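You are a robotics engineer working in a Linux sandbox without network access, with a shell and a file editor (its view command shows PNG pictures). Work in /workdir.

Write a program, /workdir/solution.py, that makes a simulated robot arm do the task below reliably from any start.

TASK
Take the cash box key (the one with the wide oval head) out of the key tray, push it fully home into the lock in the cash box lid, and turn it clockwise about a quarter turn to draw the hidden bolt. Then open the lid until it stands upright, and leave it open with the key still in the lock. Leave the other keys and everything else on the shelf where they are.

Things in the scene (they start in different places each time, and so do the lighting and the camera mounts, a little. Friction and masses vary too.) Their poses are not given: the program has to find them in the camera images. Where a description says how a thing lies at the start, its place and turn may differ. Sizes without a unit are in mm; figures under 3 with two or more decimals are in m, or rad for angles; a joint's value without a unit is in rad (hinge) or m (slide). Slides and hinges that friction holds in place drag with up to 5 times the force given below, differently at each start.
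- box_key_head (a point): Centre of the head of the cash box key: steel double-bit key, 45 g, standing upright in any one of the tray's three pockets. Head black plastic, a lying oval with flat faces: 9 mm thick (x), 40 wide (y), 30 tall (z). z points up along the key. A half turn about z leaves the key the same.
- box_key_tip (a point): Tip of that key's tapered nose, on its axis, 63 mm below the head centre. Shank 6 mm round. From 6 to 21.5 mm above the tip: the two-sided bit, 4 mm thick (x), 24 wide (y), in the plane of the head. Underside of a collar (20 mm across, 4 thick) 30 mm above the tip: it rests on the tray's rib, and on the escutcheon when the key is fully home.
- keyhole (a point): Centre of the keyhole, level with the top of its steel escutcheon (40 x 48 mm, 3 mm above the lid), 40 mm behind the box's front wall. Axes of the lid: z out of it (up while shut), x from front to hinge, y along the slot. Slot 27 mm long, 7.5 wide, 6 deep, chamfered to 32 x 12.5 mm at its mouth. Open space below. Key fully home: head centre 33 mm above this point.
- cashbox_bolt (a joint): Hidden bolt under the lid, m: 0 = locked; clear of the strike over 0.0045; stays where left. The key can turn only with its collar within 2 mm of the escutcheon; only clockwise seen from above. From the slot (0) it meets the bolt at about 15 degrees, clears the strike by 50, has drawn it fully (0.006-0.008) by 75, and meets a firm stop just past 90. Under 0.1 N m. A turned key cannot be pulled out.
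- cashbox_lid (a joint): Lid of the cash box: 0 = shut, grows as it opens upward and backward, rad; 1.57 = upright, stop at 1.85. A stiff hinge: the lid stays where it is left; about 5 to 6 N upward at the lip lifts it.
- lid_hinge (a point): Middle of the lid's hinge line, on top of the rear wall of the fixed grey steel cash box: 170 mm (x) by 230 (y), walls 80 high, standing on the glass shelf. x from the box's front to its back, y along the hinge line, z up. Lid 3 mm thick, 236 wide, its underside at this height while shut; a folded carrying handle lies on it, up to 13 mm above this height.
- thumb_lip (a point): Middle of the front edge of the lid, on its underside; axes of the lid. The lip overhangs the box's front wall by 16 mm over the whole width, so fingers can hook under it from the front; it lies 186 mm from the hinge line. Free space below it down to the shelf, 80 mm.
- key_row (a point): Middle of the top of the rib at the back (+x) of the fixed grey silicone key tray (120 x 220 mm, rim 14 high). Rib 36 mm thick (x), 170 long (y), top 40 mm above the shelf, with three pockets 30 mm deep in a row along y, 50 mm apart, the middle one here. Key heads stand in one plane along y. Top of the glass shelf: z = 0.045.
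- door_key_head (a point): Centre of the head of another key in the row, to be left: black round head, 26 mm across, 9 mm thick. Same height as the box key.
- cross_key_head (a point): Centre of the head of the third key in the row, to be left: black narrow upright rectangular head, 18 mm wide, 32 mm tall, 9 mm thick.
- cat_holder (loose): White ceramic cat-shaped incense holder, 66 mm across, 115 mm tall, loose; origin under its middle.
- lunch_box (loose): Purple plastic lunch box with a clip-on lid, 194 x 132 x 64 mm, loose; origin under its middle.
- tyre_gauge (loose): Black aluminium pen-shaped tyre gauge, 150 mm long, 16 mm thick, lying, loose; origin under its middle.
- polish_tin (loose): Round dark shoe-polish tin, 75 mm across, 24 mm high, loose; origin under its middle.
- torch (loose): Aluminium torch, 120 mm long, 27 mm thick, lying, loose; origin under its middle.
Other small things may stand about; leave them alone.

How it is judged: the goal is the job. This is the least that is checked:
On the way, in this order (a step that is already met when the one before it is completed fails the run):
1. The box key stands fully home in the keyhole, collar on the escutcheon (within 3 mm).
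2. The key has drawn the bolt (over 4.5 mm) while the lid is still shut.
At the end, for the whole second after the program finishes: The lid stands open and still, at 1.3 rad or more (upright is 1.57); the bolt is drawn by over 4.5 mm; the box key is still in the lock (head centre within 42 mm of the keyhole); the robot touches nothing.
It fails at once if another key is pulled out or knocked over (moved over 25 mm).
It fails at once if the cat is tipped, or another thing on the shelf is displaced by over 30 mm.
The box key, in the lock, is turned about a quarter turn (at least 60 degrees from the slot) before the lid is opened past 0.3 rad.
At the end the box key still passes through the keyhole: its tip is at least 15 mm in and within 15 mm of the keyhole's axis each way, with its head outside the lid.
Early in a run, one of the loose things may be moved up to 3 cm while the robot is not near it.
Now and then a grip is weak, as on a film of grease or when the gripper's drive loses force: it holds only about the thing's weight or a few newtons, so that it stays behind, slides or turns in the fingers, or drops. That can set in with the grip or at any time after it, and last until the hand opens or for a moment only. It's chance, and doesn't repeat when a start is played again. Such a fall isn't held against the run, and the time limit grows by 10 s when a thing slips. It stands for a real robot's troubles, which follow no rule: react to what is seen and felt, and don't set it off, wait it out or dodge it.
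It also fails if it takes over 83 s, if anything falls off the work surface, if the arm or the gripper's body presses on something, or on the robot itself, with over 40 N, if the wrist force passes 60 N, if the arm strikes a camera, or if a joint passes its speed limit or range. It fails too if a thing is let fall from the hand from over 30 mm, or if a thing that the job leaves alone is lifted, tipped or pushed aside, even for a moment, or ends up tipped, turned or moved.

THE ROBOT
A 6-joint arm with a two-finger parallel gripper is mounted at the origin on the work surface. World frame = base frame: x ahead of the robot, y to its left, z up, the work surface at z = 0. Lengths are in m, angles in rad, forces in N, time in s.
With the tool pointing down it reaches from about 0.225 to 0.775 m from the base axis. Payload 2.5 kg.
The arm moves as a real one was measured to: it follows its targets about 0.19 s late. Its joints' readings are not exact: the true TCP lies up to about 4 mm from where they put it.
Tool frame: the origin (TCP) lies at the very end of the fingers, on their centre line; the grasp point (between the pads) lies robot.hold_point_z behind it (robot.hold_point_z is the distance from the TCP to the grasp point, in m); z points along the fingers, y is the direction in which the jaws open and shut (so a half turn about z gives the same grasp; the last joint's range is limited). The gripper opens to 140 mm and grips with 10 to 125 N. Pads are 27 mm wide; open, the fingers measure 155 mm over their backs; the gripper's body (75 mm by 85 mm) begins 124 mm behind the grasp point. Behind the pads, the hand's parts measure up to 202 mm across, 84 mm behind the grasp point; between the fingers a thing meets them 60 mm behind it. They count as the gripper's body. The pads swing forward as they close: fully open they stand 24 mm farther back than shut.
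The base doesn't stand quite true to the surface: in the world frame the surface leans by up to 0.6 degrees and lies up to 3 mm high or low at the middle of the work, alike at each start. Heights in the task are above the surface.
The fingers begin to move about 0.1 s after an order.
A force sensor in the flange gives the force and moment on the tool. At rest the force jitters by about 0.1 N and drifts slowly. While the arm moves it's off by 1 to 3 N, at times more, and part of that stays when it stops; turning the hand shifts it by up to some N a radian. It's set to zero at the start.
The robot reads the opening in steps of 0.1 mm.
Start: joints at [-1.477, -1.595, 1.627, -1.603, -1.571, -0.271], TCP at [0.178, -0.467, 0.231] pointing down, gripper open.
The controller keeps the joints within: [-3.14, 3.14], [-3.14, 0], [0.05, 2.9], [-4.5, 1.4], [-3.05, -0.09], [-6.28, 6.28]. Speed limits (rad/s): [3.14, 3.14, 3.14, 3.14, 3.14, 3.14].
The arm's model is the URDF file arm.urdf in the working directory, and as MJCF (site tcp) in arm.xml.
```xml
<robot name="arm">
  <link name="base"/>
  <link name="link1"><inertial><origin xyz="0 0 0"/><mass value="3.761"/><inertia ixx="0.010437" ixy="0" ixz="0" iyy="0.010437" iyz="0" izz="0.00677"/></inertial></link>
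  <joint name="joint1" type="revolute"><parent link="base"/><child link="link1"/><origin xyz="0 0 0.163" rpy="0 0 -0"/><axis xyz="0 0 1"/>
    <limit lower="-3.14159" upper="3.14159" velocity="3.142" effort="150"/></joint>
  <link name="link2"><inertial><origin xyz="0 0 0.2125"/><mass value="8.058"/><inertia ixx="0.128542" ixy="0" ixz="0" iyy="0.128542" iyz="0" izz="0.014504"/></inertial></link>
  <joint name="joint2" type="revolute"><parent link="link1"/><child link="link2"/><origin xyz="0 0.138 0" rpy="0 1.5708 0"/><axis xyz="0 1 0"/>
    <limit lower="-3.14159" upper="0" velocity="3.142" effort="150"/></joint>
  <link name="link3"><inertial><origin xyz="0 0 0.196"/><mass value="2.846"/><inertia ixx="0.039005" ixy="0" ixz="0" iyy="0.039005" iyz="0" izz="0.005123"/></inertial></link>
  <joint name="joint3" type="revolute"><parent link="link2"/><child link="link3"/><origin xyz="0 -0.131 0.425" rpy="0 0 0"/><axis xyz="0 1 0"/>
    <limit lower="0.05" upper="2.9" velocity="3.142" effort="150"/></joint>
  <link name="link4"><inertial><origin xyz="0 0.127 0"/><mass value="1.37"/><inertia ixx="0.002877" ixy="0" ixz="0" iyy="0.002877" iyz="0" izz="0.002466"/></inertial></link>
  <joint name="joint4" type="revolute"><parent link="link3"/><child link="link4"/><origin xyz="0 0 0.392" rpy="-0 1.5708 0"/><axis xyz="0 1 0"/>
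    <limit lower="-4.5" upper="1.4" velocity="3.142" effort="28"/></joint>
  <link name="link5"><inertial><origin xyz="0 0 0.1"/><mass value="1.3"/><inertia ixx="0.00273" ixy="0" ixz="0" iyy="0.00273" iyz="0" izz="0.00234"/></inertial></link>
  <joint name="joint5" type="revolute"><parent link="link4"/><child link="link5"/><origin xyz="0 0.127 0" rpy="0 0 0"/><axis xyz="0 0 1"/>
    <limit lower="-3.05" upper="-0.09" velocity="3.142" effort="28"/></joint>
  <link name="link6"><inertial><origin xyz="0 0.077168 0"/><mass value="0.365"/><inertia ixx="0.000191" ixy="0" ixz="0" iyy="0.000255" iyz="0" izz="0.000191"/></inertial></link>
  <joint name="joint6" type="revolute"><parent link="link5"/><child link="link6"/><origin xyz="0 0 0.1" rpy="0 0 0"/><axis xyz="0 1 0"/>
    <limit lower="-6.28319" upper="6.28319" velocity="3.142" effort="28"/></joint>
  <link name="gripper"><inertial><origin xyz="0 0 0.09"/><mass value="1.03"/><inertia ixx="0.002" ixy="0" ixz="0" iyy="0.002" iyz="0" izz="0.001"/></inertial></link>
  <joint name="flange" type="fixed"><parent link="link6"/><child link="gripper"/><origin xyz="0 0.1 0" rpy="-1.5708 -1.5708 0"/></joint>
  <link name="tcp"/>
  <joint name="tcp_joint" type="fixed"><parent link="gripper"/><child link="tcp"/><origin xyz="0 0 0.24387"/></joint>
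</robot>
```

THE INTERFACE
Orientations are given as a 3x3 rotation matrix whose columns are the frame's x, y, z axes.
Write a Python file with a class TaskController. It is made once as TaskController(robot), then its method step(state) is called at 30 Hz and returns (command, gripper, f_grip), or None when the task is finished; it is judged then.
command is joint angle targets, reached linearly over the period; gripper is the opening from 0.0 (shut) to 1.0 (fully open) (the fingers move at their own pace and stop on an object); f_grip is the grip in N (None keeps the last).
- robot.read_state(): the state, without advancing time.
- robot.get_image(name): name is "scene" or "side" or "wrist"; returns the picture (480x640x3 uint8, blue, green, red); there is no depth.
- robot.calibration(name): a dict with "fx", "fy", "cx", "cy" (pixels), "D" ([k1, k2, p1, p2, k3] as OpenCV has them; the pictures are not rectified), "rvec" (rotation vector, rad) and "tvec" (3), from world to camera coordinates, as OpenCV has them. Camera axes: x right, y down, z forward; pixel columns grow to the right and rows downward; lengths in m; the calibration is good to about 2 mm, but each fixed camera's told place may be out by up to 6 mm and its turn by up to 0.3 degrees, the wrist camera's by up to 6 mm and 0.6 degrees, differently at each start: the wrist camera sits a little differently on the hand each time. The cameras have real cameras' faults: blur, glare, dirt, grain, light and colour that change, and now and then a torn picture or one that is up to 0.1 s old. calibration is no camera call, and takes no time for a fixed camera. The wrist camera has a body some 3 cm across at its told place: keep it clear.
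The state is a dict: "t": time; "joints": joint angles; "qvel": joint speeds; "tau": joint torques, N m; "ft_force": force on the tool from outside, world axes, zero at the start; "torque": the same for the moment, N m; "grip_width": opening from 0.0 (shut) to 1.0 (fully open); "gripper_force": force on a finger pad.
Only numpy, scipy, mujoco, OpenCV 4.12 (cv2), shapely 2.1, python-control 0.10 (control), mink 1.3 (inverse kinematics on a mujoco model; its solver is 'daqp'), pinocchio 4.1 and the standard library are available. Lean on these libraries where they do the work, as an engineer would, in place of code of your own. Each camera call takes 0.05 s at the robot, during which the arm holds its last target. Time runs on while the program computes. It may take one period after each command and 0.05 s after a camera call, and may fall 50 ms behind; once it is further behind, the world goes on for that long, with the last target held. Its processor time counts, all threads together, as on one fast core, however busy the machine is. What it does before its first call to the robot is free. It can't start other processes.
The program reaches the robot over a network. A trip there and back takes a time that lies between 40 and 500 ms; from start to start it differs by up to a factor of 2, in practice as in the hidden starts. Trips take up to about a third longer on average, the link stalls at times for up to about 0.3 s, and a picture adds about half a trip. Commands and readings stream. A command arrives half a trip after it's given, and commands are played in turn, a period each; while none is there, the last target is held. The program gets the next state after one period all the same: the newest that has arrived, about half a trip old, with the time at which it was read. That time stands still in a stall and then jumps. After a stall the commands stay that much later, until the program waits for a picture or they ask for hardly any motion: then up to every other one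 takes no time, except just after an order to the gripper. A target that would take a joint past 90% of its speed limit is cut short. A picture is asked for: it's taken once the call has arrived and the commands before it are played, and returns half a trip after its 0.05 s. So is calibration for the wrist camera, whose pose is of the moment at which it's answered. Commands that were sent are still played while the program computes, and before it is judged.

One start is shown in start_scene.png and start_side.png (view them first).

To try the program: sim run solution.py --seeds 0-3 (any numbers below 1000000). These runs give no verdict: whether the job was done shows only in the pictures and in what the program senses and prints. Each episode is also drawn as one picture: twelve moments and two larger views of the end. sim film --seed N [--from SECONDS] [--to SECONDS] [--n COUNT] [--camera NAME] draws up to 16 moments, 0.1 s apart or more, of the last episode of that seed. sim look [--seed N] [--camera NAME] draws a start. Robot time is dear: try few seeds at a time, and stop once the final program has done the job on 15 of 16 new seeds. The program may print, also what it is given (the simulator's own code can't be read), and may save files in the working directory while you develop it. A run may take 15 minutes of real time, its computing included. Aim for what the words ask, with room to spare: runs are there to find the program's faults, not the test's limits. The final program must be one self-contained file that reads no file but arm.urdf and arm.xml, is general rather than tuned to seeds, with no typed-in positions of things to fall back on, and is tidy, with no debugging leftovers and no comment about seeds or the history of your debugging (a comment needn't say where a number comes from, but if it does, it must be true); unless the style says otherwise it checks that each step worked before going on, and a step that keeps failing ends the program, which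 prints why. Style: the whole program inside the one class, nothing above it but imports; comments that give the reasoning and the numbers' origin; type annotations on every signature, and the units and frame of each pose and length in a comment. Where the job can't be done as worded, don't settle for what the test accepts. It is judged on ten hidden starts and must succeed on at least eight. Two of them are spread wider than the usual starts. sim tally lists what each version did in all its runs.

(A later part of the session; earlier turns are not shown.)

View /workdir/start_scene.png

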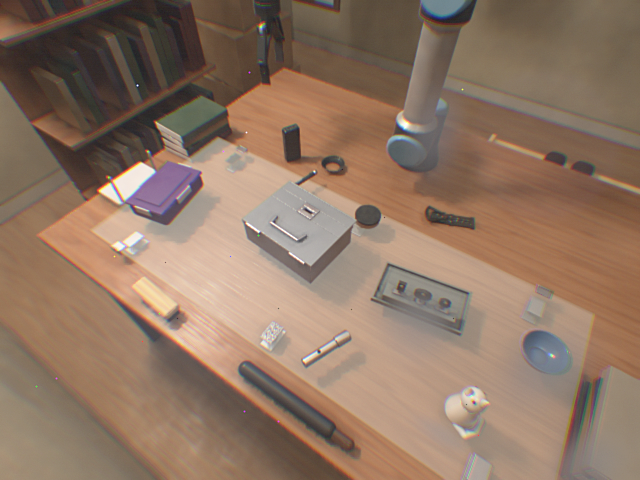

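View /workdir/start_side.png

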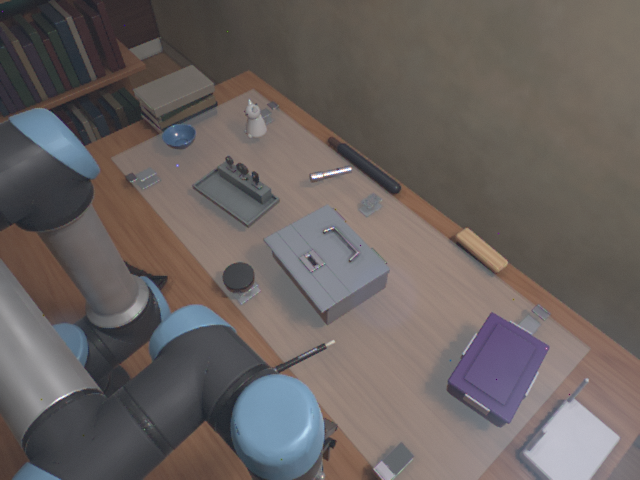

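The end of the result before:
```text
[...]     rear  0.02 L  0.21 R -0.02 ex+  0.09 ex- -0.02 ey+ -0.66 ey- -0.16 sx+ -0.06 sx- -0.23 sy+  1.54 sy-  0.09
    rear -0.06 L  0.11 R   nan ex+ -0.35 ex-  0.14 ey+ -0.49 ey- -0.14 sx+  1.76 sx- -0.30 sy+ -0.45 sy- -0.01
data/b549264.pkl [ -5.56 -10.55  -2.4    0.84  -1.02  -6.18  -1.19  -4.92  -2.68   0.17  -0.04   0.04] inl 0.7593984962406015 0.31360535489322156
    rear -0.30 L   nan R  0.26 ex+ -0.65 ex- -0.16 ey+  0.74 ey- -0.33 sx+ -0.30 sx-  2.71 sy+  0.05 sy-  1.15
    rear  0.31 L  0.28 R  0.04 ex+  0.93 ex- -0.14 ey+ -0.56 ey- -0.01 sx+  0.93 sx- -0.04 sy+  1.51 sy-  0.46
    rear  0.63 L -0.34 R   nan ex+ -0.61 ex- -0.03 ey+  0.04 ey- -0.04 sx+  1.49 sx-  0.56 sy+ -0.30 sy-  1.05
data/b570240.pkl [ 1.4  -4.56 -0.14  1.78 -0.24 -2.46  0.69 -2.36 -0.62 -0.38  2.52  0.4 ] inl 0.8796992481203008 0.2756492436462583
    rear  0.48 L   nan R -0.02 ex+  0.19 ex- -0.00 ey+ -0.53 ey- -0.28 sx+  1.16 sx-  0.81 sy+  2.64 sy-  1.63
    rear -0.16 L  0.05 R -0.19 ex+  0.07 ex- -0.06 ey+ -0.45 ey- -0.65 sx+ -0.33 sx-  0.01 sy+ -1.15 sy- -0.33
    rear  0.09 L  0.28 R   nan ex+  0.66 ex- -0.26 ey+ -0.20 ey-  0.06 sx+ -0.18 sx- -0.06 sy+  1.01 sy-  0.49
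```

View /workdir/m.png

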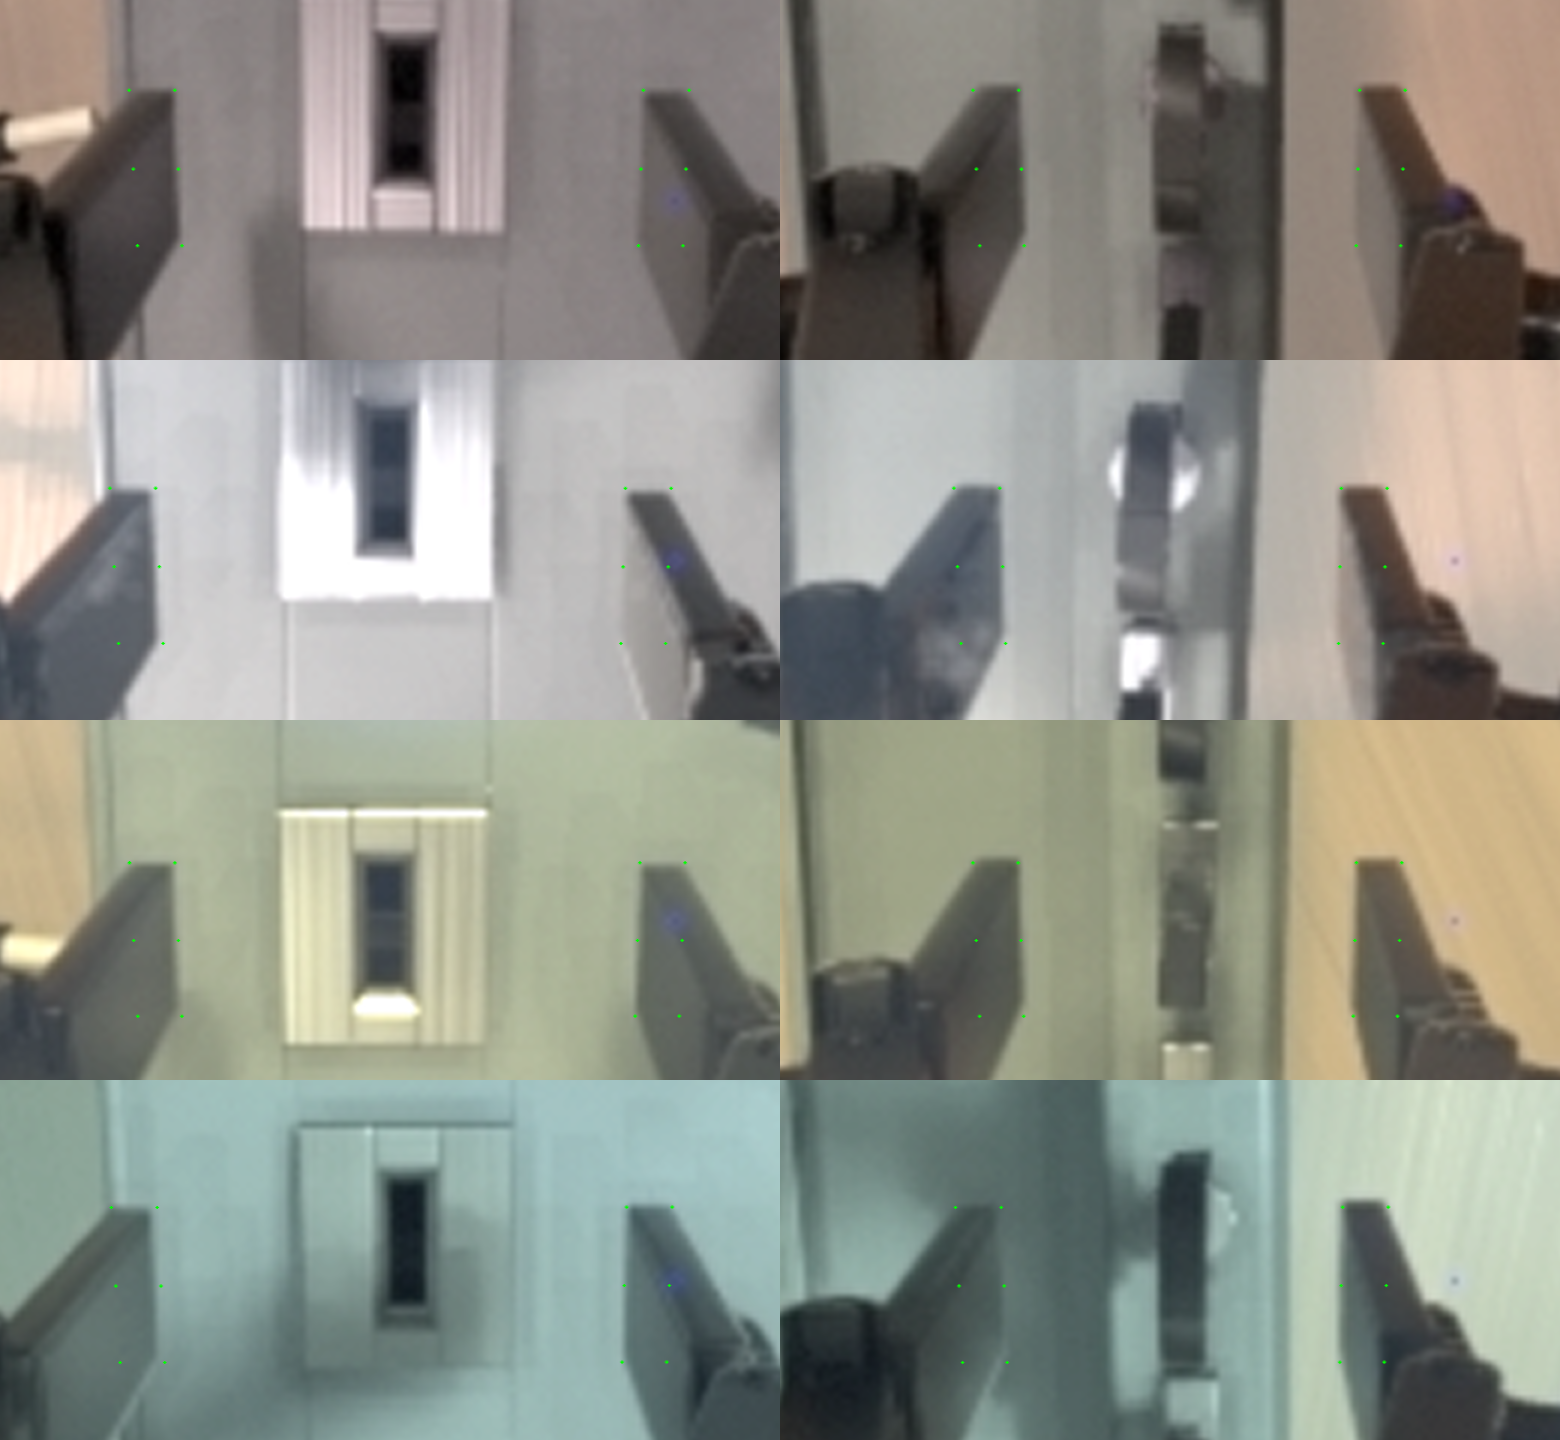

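```bash
cd /workdir; cat > solution.py <<'E'
import itertools
from typing import Any, Callable, Generator, Optional

import cv2
import mink
import mujoco
import numpy as np
from scipy.optimize import least_squares


class TaskController:
    class Failure(Exception):
        """A step that cannot be completed; the text says why."""

    DT = 1 / 30
    SHELF_Z = 0.045
    KEYHOLE_Z = SHELF_Z + 0.086
    RIB_Z = SHELF_Z + 0.040
    HEAD_Z = 0.033
    KEY_LENGTH = 0.063
    HINGE = np.array([0.130, 0.0, -0.006])
    LID_LENGTH = 0.186
    JAW_SPAN = 0.140
    GRIP_DEPTH = 0.015
    GRIP_FORCE = 40.0

    def __init__(self, robot: Any) -> None:
        self.robot = robot
        model = mujoco.MjModel.from_xml_path("arm.xml")
        self.arm = mink.Configuration(model)
        self.tcp_task = mink.FrameTask("tcp", "site", position_cost=1.0, orientation_cost=1.0)
        self.limits = [mink.ConfigurationLimit(model)]
        self.state: dict = {}
        self.joints = np.zeros(6)
        self.target = np.eye(4)
        self.gap = 0.077
        self.grip_force = self.GRIP_FORCE
        self.bias = np.zeros(6)
        self.job = self.run()

    def step(self, state: dict) -> Optional[tuple]:
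        self.state = state
        try:
            next(self.job)
        except StopIteration:
            return None
        except self.Failure as reason:
            print(f"Stopped at {state['t']:.1f} s: {reason}")
            return None
        return self.joints.copy(), self.gap / self.JAW_SPAN, self.grip_force

    def note(self, *a): pass

    def run(self):
        self.joints = np.array(self.state["joints"])
        self.target = self.tcp_at(self.joints)
        self.survey()
        yield from self.measure_box()
        key = yield from self.measure_key()
        yield from self.pick(key)
        yield from self.insert()
        yield from self.turn()
        yield from self.open_lid()

    def survey(self):
        self.intrinsics, world_to_camera = self.calibration("wrist")
        self.mount = np.linalg.inv(world_to_camera @ self.target)
        self.fixed = {}
        for name in ("scene", "side"):
            intrinsics, world_to_camera = self.calibration(name)
            self.fixed[name] = intrinsics @ world_to_camera[:3]
        maps = [(self.robot.get_image(n), p) for n, p in self.fixed.items()]
        lid = np.vstack([self.rectangle(-0.056, 0.130, 0.118, 0, 0.015), self.rectangle(-0.02, 0.02, 0.024, 0, 0.007), self.rectangle(-0.005, 0.005, 0.015, 0, 0.007)])
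        self.box, a = self.search_plane(maps, self.KEYHOLE_Z - 0.002, lid)
        tray, b = self.search_plane(maps, self.SHELF_Z + 0.014, self.rectangle(-0.06, 0.06, 0.11, 0, 0.01))
        self.box[2, 3] = self.KEYHOLE_Z
        self.row = tray @ self.pose([0.037, 0, 0.026])
        self.note("survey", a, b, self.box[:3, 3], self.row[:3, 3])

    def measure_box(self):
        views = []
        for yaw in (-np.pi / 2, 0.0, np.pi / 2):
            goal = self.box @ self.hand([0, 0, 0.035], yaw)
            yield from self.move(goal, arch=0.04 if not views else 0.0)
            views.append((yield from self.look()))
        outline = self.rectangle(-0.056, 0.130, 0.118, -0.003, 0.02)
        mid = outline.mean(1)
        outline = outline[(mid[:, 0] > -0.05) & ((mid[:, 0] < 0.129) | (np.abs(mid[:, 1]) < 0.04))]
        edges = np.vstack([outline, self.rectangle(-0.02, 0.02, 0.024, 0, 0.008)])
        def model(x, k):
            return self.mount @ self.pose(x[6:9], x[9:]), self.box @ self.pose(x[:3], x[3:6]), edges, np.zeros(len(edges), bool)
        prior = np.array([0.01, 0.01, 0.005, 0.006, 0.006, 0.03] + [0.004] * 3 + [0.006] * 3)
        x, agree = self.fit_edges(views, model, prior, 20)
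        self.mount, self.box = model(x, 0)[:2]
        self.note("box", x * 1e3, agree)

    def measure_key(self):
        self.row[2, 3] += self.box[2, 3] - self.KEYHOLE_Z
        self.gap = 0.056
        yield from self.move(self.row @ self.hand([-0.15, -0.08, 0.085], np.pi / 2), arch=0.02)
        slanted = yield from self.look()
        camera = self.projection(slanted, self.mount) @ self.row
        ranked = []
        for order in itertools.permutations(("box", "door", "cross")):
            edges = np.vstack([self.silhouette(camera, self.head(kind) + [0, y, self.HEAD_Z]) for kind, y in zip(order, (-0.05, 0, 0.05))])
            shift, score = self.best_shift(slanted["image"], self.project(camera, edges), np.ones(len(edges), bool), 18)
            ranked.append((score, order, shift))
        ranked.sort(key=lambda r: -r[0])
        order = ranked[0][1]
        pocket = order.index("box")
        self.note("order", [(round(float(s), 2), o.index("box")) for s, o, _ in ranked])
        row, key, agree = self.fit_row([slanted], order, 18)
        self.row = row
        self.note("row1", key[:3, 3], agree)
        yield from self.move(key @ self.hand([0, 0, 0.028], np.pi / 2), arch=0.01)
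        above = yield from self.look()
        self.row, key, agree = self.fit_row([slanted, above], order, 4)
        self.note("row2", key[:3, 3], agree)
        return key

    def fit_row(self, views, order, reach):
        rib = self.rectangle(-0.018, 0.018, 0.085, 0, 0.012)
        centres = np.array([[0, y, self.HEAD_Z] for y in (-0.05, 0, 0.05)])
        heads = [[self.silhouette(self.projection(v, self.mount) @ self.row, self.head(kind) + c) for kind, c in zip(order, centres)] for v in views]
        def model(x, k):
            edges = np.vstack([rib] + [h + [*x[4 + 2 * j:6 + 2 * j], 0] for j, h in enumerate(heads[k])])
            return self.mount, self.row @ self.pose(x[:3], [0, 0, x[3]]), edges, np.arange(len(edges)) >= len(rib)
        x, agree = self.fit_edges(views, model, np.array([0.01, 0.01, 0.003, 0.03] + [0.0005] * 6), reach)
        self.note("rowx", x * 1e3)
        row = model(x, 0)[1]
        j = order.index("box")
        return row, row @ self.pose(centres[j] + [*x[4 + 2 * j:6 + 2 * j], 0]), agree

    def pick(self, key):
        grasp = key @ self.hand([0, 0, -self.GRIP_DEPTH], np.pi / 2)
        self.gap = 0.030
        yield from self.move(grasp, speed=0.08)
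        yield from self.settle()
        self.tare()
        self.note("close")
        yield from self.set_jaws(0.0)
        self.note("closed", self.width(), self.wrench())
        yield from self.move(self.pose([0, 0, 0.045]) @ self.target, speed=0.06)
        yield from self.settle()
        self.note("lifted", self.width(), self.wrench())
        yield from self.move(self.pose([0, 0, 0.04]) @ self.target)
        yield from self.look()
        for n in self.fixed: self.robot.get_image(n)

    def insert(self):
        home = self.box @ self.hand([0, 0, self.HEAD_Z - self.GRIP_DEPTH], np.pi / 2)
        yield from self.move(home @ self.pose([0, 0, -0.05]), arch=0.02)
        yield from self.look()
        for n in self.fixed: self.robot.get_image(n)
        yield from self.move(home @ self.pose([0, 0, -0.033]), speed=0.05)
        yield from self.settle()
        self.tare()
        self.note("insert")
        height = 0.033
        slide = np.zeros(3)
        while height > -0.006:
            force = self.wrench()[:3]
            if force[2] > 5:
                break
            height -= (0.010 if height > 0.004 else 0.003) * self.DT
            slide[:2] += self.give(force[:2], 1.5, 0.0005)
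            yield from self.command(self.pose(slide) @ home @ self.pose([0, 0, -height]))
        yield from self.wait(0.6)
        self.note("home", height, slide, self.wrench())

    def turn(self):
        start = self.target.copy()
        slide = np.zeros(3)
        n = 75
        for i in range(1, n + 16):
            force = self.wrench()[:3]
            slide += self.give(force - [0, 0, 4], 2.0, 0.0003)
            yield from self.command(self.pose(slide) @ start @ self.pose([0, 0, 0], [0, 0, np.radians(87) * self.ease(min(i / n, 1))]))
        self.note("turned", slide, self.wrench(), self.width())
        yield from self.set_jaws(0.056)
        yield from self.move(self.pose([0, 0, 0.045]) @ self.target, speed=0.1)
        yield from self.look()

    def hook(self, angle, depth, drop=0.0):
        tilt = np.radians(50)
        slope = max(angle, np.pi / 2 - tilt)
        lip = self.HINGE + self.LID_LENGTH * np.array([-np.cos(angle), 0, np.sin(angle)])
        corner = lip + depth * np.array([np.cos(slope), 0, -np.sin(slope)]) + [0, 0.05, -drop]
        return self.box @ self.pose(corner, [0, -tilt, 0]) @ self.hand([0, 0, 0], 0) @ self.pose([-0.0135, 0, 0])

    def open_lid(self):
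        self.gap = 0.0
        yield from self.move(self.pose([0, 0, 0.05]) @ self.hook(0, -0.03))
        yield from self.move(self.hook(0, -0.015, 0.006))
        yield from self.look()
        self.tare()
        self.note("hook")
        yield from self.move(self.hook(0, 0.013, 0.006), speed=0.04)
        yield from self.move(self.hook(0, 0.013, 0.0), speed=0.02)
        self.note("lift")
        n = 180
        out = 0.0
        for i in range(1, n + 1):
            angle = np.pi / 2 * self.ease(i / n)
            radial = self.box[:3, :3] @ [-np.cos(angle), 0, np.sin(angle)]
            out += self.give(self.wrench()[:3] @ radial, 5.0, 0.0003)
            yield from self.command(self.pose(out * radial) @ self.hook(angle, 0.013 + 0.007 * np.clip((angle - 0.7) / 0.5, 0, 1)))
        yield from self.settle()
        self.note("opened", out, self.wrench())
        yield from self.move(self.pose(self.box[:3, 0] * -0.10) @ self.target)
        yield from self.look()
        for n in self.fixed: self.robot.get_image(n)

    # ---- motion
    def tcp_at(self, joints):
        self.arm.update(np.asarray(joints, float))
        return self.arm.get_transform_frame_to_world("tcp", "site").as_matrix()

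    def command(self, target):
        self.arm.update(self.joints)
        self.tcp_task.set_target(mink.SE3.from_matrix(target))
        for _ in range(2):
            self.arm.integrate_inplace(mink.solve_ik(self.arm, [self.tcp_task], self.DT, "daqp", damping=1e-8, limits=self.limits), self.DT)
        self.joints, self.target = self.arm.q, target
        yield

    @staticmethod
    def ease(u):
        return (1 - np.cos(np.pi * u)) / 2

    def move(self, goal, speed=0.4, arch=0.0):
        start = self.target.copy()
        travel = goal[:3, 3] - start[:3, 3]
        turn = cv2.Rodrigues(start[:3, :3].T @ goal[:3, :3])[0].ravel()
        length = np.linalg.norm(travel)
        duration = max(np.pi / 2 * length / speed, np.pi / 2 * np.linalg.norm(turn) / 2.1, 2.0 * np.sqrt(length), 0.25)
        n = int(np.ceil(duration / self.DT))
        for i in range(1, n + 1):
            u = self.ease(i / n)
            yield from self.command(self.pose(u * travel + [0, 0, arch * np.sin(np.pi * u)]) @ start @ self.pose([0, 0, 0], u * turn))

    def wait(self, seconds):
        for _ in range(round(seconds / self.DT)):
            yield

    def settle(self):
        for _ in range(40):
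            if np.abs(self.state["joints"] - self.joints).max() < 6e-4 and np.abs(self.state["qvel"]).max() < 0.01:
                return
            yield

    def set_jaws(self, gap):
        self.gap = gap
        yield from self.wait(0.5)
        history = []
        for _ in range(45):
            history.append((self.state["t"], self.width()))
            if any(self.state["t"] - t > 0.15 and abs(w - self.width()) < 2.5e-4 for t, w in history):
                return
            yield

    def width(self):
        return self.state["grip_width"] * self.JAW_SPAN

    def tare(self):
        self.bias = np.r_[self.state["ft_force"], self.state["torque"]]

    def wrench(self):
        return np.r_[self.state["ft_force"], self.state["torque"]] - self.bias

    def give(self, force, deadband, rate):
        return np.sign(force) * np.clip(np.abs(force) - deadband, 0, 15) * rate * self.DT

    # ---- geometry
    @staticmethod
    def pose(position, rotation=(0.0, 0.0, 0.0)):
        matrix = np.eye(4)
        matrix[:3, :3] = cv2.Rodrigues(np.array(rotation, float))[0]
        matrix[:3, 3] = position
        return matrix

    def hand(self, position, yaw):
        return self.pose(position, [0, 0, yaw]) @ np.diag([1.0, -1.0, -1.0, 1.0])

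    @staticmethod
    def apply(pose, points):
        return points @ pose[:3, :3].T + pose[:3, 3]

    def project(self, camera, points):
        rays = self.apply(camera, points)
        return rays[..., :2] / rays[..., 2:]

    @staticmethod
    def segments(corners, length, trim):
        pieces = []
        for a, b in zip(corners, np.roll(corners, -1, 0)):
            side = np.linalg.norm(b - a)
            points = a + np.linspace(trim / side, 1 - trim / side, max(round(side / length), 1) + 1)[:, None] * (b - a)
            pieces.append(np.stack([points[:-1], points[1:]], 1))
        return np.vstack(pieces)

    def rectangle(self, x0, x1, y, z, length):
        return self.segments(np.array([[x0, -y, z], [x1, -y, z], [x1, y, z], [x0, y, z]]), length, 0.002)

    @staticmethod
    def head(kind):
        angles = np.linspace(0, 2 * np.pi, 24, endpoint=False)
        circle = np.c_[np.cos(angles), np.sin(angles)]
        face = {"box": circle * [0.020, 0.015], "door": circle * 0.013, "cross": np.array([[1, 1], [-1, 1], [-1, -1], [1, -1]]) * [0.009, 0.016]}[kind]
        return np.vstack([np.c_[np.full(len(face), x), face] for x in (-0.0045, 0.0045)])

    def silhouette(self, camera, vertices):
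        hull = cv2.convexHull(self.project(camera, vertices).astype(np.float32), returnPoints=False)
        return self.segments(vertices[hull.ravel()], 0.005, 0.0)

    # ---- vision
    def calibration(self, name):
        told = self.robot.calibration(name)
        intrinsics = np.array([[told["fx"], 0, told["cx"]], [0, told["fy"], told["cy"]], [0, 0, 1]])
        return intrinsics, self.pose(np.ravel(told["tvec"]), np.ravel(told["rvec"]))

    def look(self):
        yield from self.settle()
        image = self.robot.get_image("wrist").astype(np.float32)
        self.state = self.robot.read_state()
        return {"image": image, "tcp": self.tcp_at(self.state["joints"]), "gap": self.width()}

    def projection(self, view, mount):
        return self.intrinsics @ np.linalg.inv(view["tcp"] @ mount)[:3]

    def unhidden(self, view, points):
        eye = self.mount[:3, 3]
        rays = self.apply(np.linalg.inv(view["tcp"]), points) - eye
        x, y, _ = (eye + rays * ((-0.008 - eye[2]) / rays[:, 2:])).T
        return (x > 0.021) | ((np.abs(y) < view["gap"] / 2 - 0.005) & (x > -0.055))

    def search_plane(self, pictures, height, edges):
        cell, size, pad = 0.003, (240, 400), 60
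        origin = np.array([0.15, -0.6, height])
        plane = np.array([[cell, 0, origin[0]], [0, cell, origin[1]], [0, 0, height], [0, 0, 1]])
        field = np.zeros((size[1], size[0], 2), np.float32)
        for image, camera in pictures:
            log = np.log(cv2.GaussianBlur(image, (0, 0), 0.8).astype(np.float32) + 12)
            top = cv2.warpPerspective(log, camera @ plane, size, flags=cv2.INTER_LINEAR | cv2.WARP_INVERSE_MAP)
            gx, gy = cv2.Sobel(top, -1, 1, 0) / 8, cv2.Sobel(top, -1, 0, 1) / 8
            xx, yy, xy = (gx * gx).sum(2), (gy * gy).sum(2), (gx * gy).sum(2)
            field += np.dstack([xx - yy, 2 * xy]) / (xx + yy + 0.03**2)[..., None] / len(pictures)
        field = np.pad(cv2.GaussianBlur(field, (0, 0), 0.8), ((pad, pad), (pad, pad), (0, 0)))
        along_y = np.isclose(edges[:, 0, 0], edges[:, 1, 0])
        best = (-1.0, np.eye(4))
        for yaw in np.radians(np.arange(-60.0, 61.0, 2.0)):
            aligned = field[..., 0] * np.float32(np.cos(2 * yaw)) + field[..., 1] * np.float32(np.sin(2 * yaw))
            cells = np.rint(self.apply(self.pose([0, 0, 0], [0, 0, yaw]), edges.mean(1))[:, :2] / cell).astype(int) + pad
            total = np.zeros(size[::-1], np.float32)
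            for (u, v), positive in zip(cells, along_y):
                (np.add if positive else np.subtract)(total, aligned[v:v + size[1], u:u + size[0]], out=total)
            _, peak, _, (u, v) = cv2.minMaxLoc(total)
            if peak / len(edges) > best[0]:
                best = (peak / len(edges), self.pose(origin + [u * cell, v * cell, 0], [0, 0, yaw]))
        return best[1], best[0]

    @staticmethod
    def edge_profiles(image, pixels, dark, reach):
        along = pixels[:, 1] - pixels[:, 0]
        normals = np.c_[along[:, 1], -along[:, 0]] / (np.linalg.norm(along, axis=1)[:, None] + 1e-9)
        offsets = np.arange(-reach - 0.5, reach + 0.51, 0.5)
        grid = (pixels[:, 0, None, None] + np.linspace(0.05, 0.95, 10)[:, None, None] * along[:, None, None] + offsets[:, None] * normals[:, None, None])
        colour = cv2.remap(image, grid.reshape(-1, len(offsets), 2).astype(np.float32), None, cv2.INTER_LINEAR, borderMode=cv2.BORDER_REPLICATE)
        colour = colour.reshape(len(pixels), 10, len(offsets), 3).mean(1)
        slope = (colour[:, 2:] - colour[:, :-2]) / (colour.mean((1, 2))[:, None, None] + 10)
        grey = slope.mean(2)
        tint = np.linalg.norm(slope - grey[..., None], axis=2)
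        return normals, offsets[1:-1], np.where(dark[:, None], np.maximum(grey, 0), np.hypot(grey, 1.5 * tint))

    def best_shift(self, image, pixels, dark, reach):
        normals, offsets, strength = self.edge_profiles(image, pixels, dark, int(1.5 * reach) + 1)
        steps = np.arange(-reach, reach + 0.1, 0.5)
        shifts = np.stack(np.meshgrid(steps, steps), -1).reshape(-1, 2)
        columns = np.rint((shifts @ normals.T - offsets[0]) * 2).astype(int)
        scores = (strength / (strength + 0.06))[np.arange(len(pixels)), columns].mean(1)
        return shifts[scores.argmax()], float(scores.max())

    def nearest_edges(self, image, pixels, dark, reach):
        normals, offsets, strength = self.edge_profiles(image, pixels, dark, reach + 1)
        is_peak = (strength[:, 1:-1] >= strength[:, :-2]) & (strength[:, 1:-1] > strength[:, 2:])
        merit = (np.sqrt(strength) * np.exp(-0.5 * (offsets / (0.6 * reach)) ** 2))[:, 1:-1] * is_peak
        best = merit.argmax(1) + 1
        before, peak, after = (strength[np.arange(len(pixels)), best + i] for i in (-1, 0, 1))
        offset = offsets[best] + 0.25 * np.clip((before - after) / (before - 2 * peak + after - 1e-9), -1, 1)
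        return normals, pixels.mean(1) + offset[:, None] * normals, is_peak.any(1) * peak / (peak + 0.03)

    def fit_edges(self, views, model, prior, reach):
        def outline(x, k):
            mount, frame, edges, _ = model(x, k)
            return self.project(self.projection(views[k], mount) @ frame, edges)

        def misses(x):
            return [((outline(x, k)[seen].mean(1) - found) * normals).sum(1) for k, (seen, normals, found, _) in enumerate(matches)]

        def cost(x):
            miss, scale = np.concatenate(misses(x)), window / 4
            return np.r_[2 * weights * np.sign(miss) * scale * np.sqrt(np.log1p((miss / scale) ** 2)), x / prior]

        x = np.zeros(len(prior))
        for window in (5, 3, 2, 2):
            matches = []
            for k, view in enumerate(views):
                _, frame, edges, dark = model(x, k)
                seen = self.unhidden(view, self.apply(frame, edges.mean(1)))
                pixels = outline(x, k)[seen]
                if window == 5:
                    pixels = pixels + self.best_shift(view["image"], pixels, dark[seen], reach)[0]
                matches.append((seen, *self.nearest_edges(view["image"], pixels, dark[seen], window)))
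            weights = np.concatenate([match[3] for match in matches])
            x = least_squares(cost, x, x_scale=prior, max_nfev=6).x
        return x, [float(np.mean((np.abs(miss) < 1.0) & (match[3] > 0.3))) for miss, match in zip(misses(x), matches)]
E
cat > dev/tail.py <<'E'

import pickle as _pk, os as _os
_Base=TaskController
class _Rob:
    def __init__(s,r,log,c): s.r=r;s.log=log;s.c=c;s.hold_point_z=r.hold_point_z
    def read_state(s): return s.r.read_state()
    def calibration(s,n):
        k=s.r.calibration(n);s.log['cal'][n]=k;return k
    def get_image(s,n):
        im=s.r.get_image(n);s.log['im'].append((n,im,s.r.read_state()));return im
class TaskController(_Base):
    def __init__(s,r):
        s.log=dict(cal={},im=[],tr=[],notes=[]);super().__init__(_Rob(r,s.log,s));np.set_printoptions(precision=4,suppress=True,linewidth=170)
    def note(s,*a):
        print(f"{s.state['t']:.1f}",*[round(x,4) if isinstance(x,float) else x for x in a]);s.log['notes'].append((s.state['t'],a))
    def step(s,st):
        try: o=super().step(st)
        except Exception:
            import traceback;traceback.print_exc();print(traceback.format_exc());o=None
        s.log['tr'].append(np.r_[st['t'],st['joints'],st['ft_force'],st['torque'],st['grip_width']*.14,st['gripper_force'],s.target[:3,3],s.tcp_at(st['joints'])[:3,3]])
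        if o is None:
            for k in('box','row','mount','fixed','intrinsics'): s.log[k]=getattr(s,k,None)
            n='%05d'%(int(np.abs(s.log['cal']['scene']['tvec']).sum()*1e6)%100000)
            _pk.dump(s.log,open(f'data/r{n}.pkl','wb'));print('log',n)
        return o
E
cat > dev/run.sh <<'E'
cd /workdir; cat solution.py dev/tail.py $2 > dev/logged.py; sim run dev/logged.py --seeds $1
E
cat > dev/plot.py <<'E'
import pickle,sys,numpy as np,matplotlib;matplotlib.use('Agg');import matplotlib.pyplot as P
L=pickle.load(open(f'data/r{sys.argv[1]}.pkl','rb'));a=np.array(L['tr']);t0,t1=map(float,sys.argv[2:4]) if len(sys.argv)>2 else (0,99)
a=a[(a[:,0]>t0)&(a[:,0]<t1)];t=a[:,0]
f,x=P.subplots(5,1,figsize=(16,13),sharex=True)
x[0].plot(t,a[:,7:10]);x[0].legend('xyz');x[1].plot(t,a[:,10:13]);x[2].plot(t,a[:,13]*1e3,t,a[:,14]);x[3].plot(t,a[:,17],t,a[:,20]);x[4].plot(t,np.clip((a[:,15:18]-a[:,18:21])*1e3,-6,6))
for tt,n in L['notes']:
    if t0<tt<t1: x[0].text(tt,0,n[0],rotation=90)
for i in x:i.grid()
P.tight_layout();P.savefig('m.png',dpi=90)
E
bash dev/run.sh 2,5
```

```text
seed 2: ran (48.77 s, 0.45 s of it while the program computed)
  peaks (forces smoothed over 0.04 s; joint_speed as a share of its limit): {'wrist_N': 21.55, 'joint_speed': 0.72}
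  printed:
    0.0 survey 0.6331 0.6885 [ 0.549 -0.183  0.131] [0.5103 0.2478 0.085 ]
    7.9 box [ -5.4495 -10.4739  -2.3476   1.4872  -0.1766  -9.7054  -1.0765  -4.8568  -2.6327   1.1601  -0.5251  -0.2282] [0.9696969696969697, 0.9473684210526315, 1.0]
    10.7 order [(0.41, 2), (0.35, 0), (0.32, 1), (0.32, 2), (0.31, 1), (0.29, 0)]
    10.7 rowx [-14.7896 -12.3023   2.7791   0.6188   0.4776   0.0531   0.2804  -0.3647   0.0371   0.0834]
    10.7 row1 [0.5135 0.2882 0.1184] [0.6310679611650486]
    12.5 rowx [ 3.7541 -0.5322 -8.3844  4.5125  0.0894 -0.3457  0.5829 -0.1059  0.3066  0.3661]
    12.5 row2 [0.5168 0.2863 0.11  ] [0.5283018867924528, 0.37662337662337664]
    14.0 close
    14.7 closed 0.0087 [11.8614 -5.7827  2.0994 -2.0673 -4.2298 -0.0291]
    16.3 lifted 0.008 [ 0.328   0.0508 -0.7837  0.0007  0.0027  0.0044]
    22.3 insert
    29.1 home -0.006 [-0. -0.  0.] [ 0.155  -0.5089  0.1554  0.0084  0.0084 -0.0167]
    32.1 turned [-0.0015  0.0001 -0.0022] [-1.5941  1.1437  1.1685  0.7735  1.3274 -0.0158] 0.008
    36.5 hook
    38.1 lift
    45.4 opened 0.0015 [-4.5298  3.0168  4.3519  0.3693 -0.2428  0.5399]
    log 76406
seed 5: ran (48.18 s, 0.45 s of it while the program computed)
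  peaks (forces smoothed over 0.04 s; joint_speed as a share of its limit): {'wrist_N': 23.58, 'joint_speed': 0.73}
  printed:
    0.0 survey 0.5676 0.6665 [ 0.543 -0.198  0.131] [0.6089 0.111  0.085 ]
    8.5 box [ -1.8963  -0.1041  -2.2249   0.3881   0.5482 -17.0084  -1.3266   3.115   -0.7596  -2.7327  -0.3695  -0.6178] [1.0, 1.0, 1.0]
    10.8 order [(0.54, 1), (0.44, 1), (0.37, 2), (0.37, 0), (0.34, 0), (0.31, 2)]
    10.8 rowx [-3.96   -5.584  -0.2766 -2.8841  0.5418 -0.2401  0.5887 -0.0105  0.0784 -0.1228]
    10.8 row1 [0.6043 0.1064 0.1155] [0.8990825688073395]
    12.7 rowx [-1.2226  0.1097  2.2802 -1.505   0.4043 -0.207   0.5966  0.1041 -0.0172 -0.022 ]
    12.7 row2 [0.6032 0.1069 0.1178] [0.8165137614678899, 0.8157894736842105]
    14.1 close
    14.8 closed 0.0075 [ 0.1034  0.075   1.1953  0.01   -0.1198 -0.0076]
    16.6 lifted 0.0075 [ 0.7549  0.024  -1.5671  0.008  -0.0868  0.0125]
    22.6 insert
    27.8 home -0.0014 [0. 0. 0.] [-2.468   1.8656 16.0703  0.5626  0.9336 -0.0086]
    30.8 turned [-0.0021  0.0003  0.0016] [-1.7006  2.2011  0.9984  0.1022  0.2562 -0.073 ] 0.0075
    35.6 hook
    37.2 lift
    44.5 opened 0.002 [-6.2598  2.2135  4.4033  0.2956 -0.0142  0.4209]
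    log 56870
seed 2 drawn, picture: /workdir/pics/film_13_2.png
seed 5 drawn, picture: /workdir/pics/film_13_5.png
2 run
```

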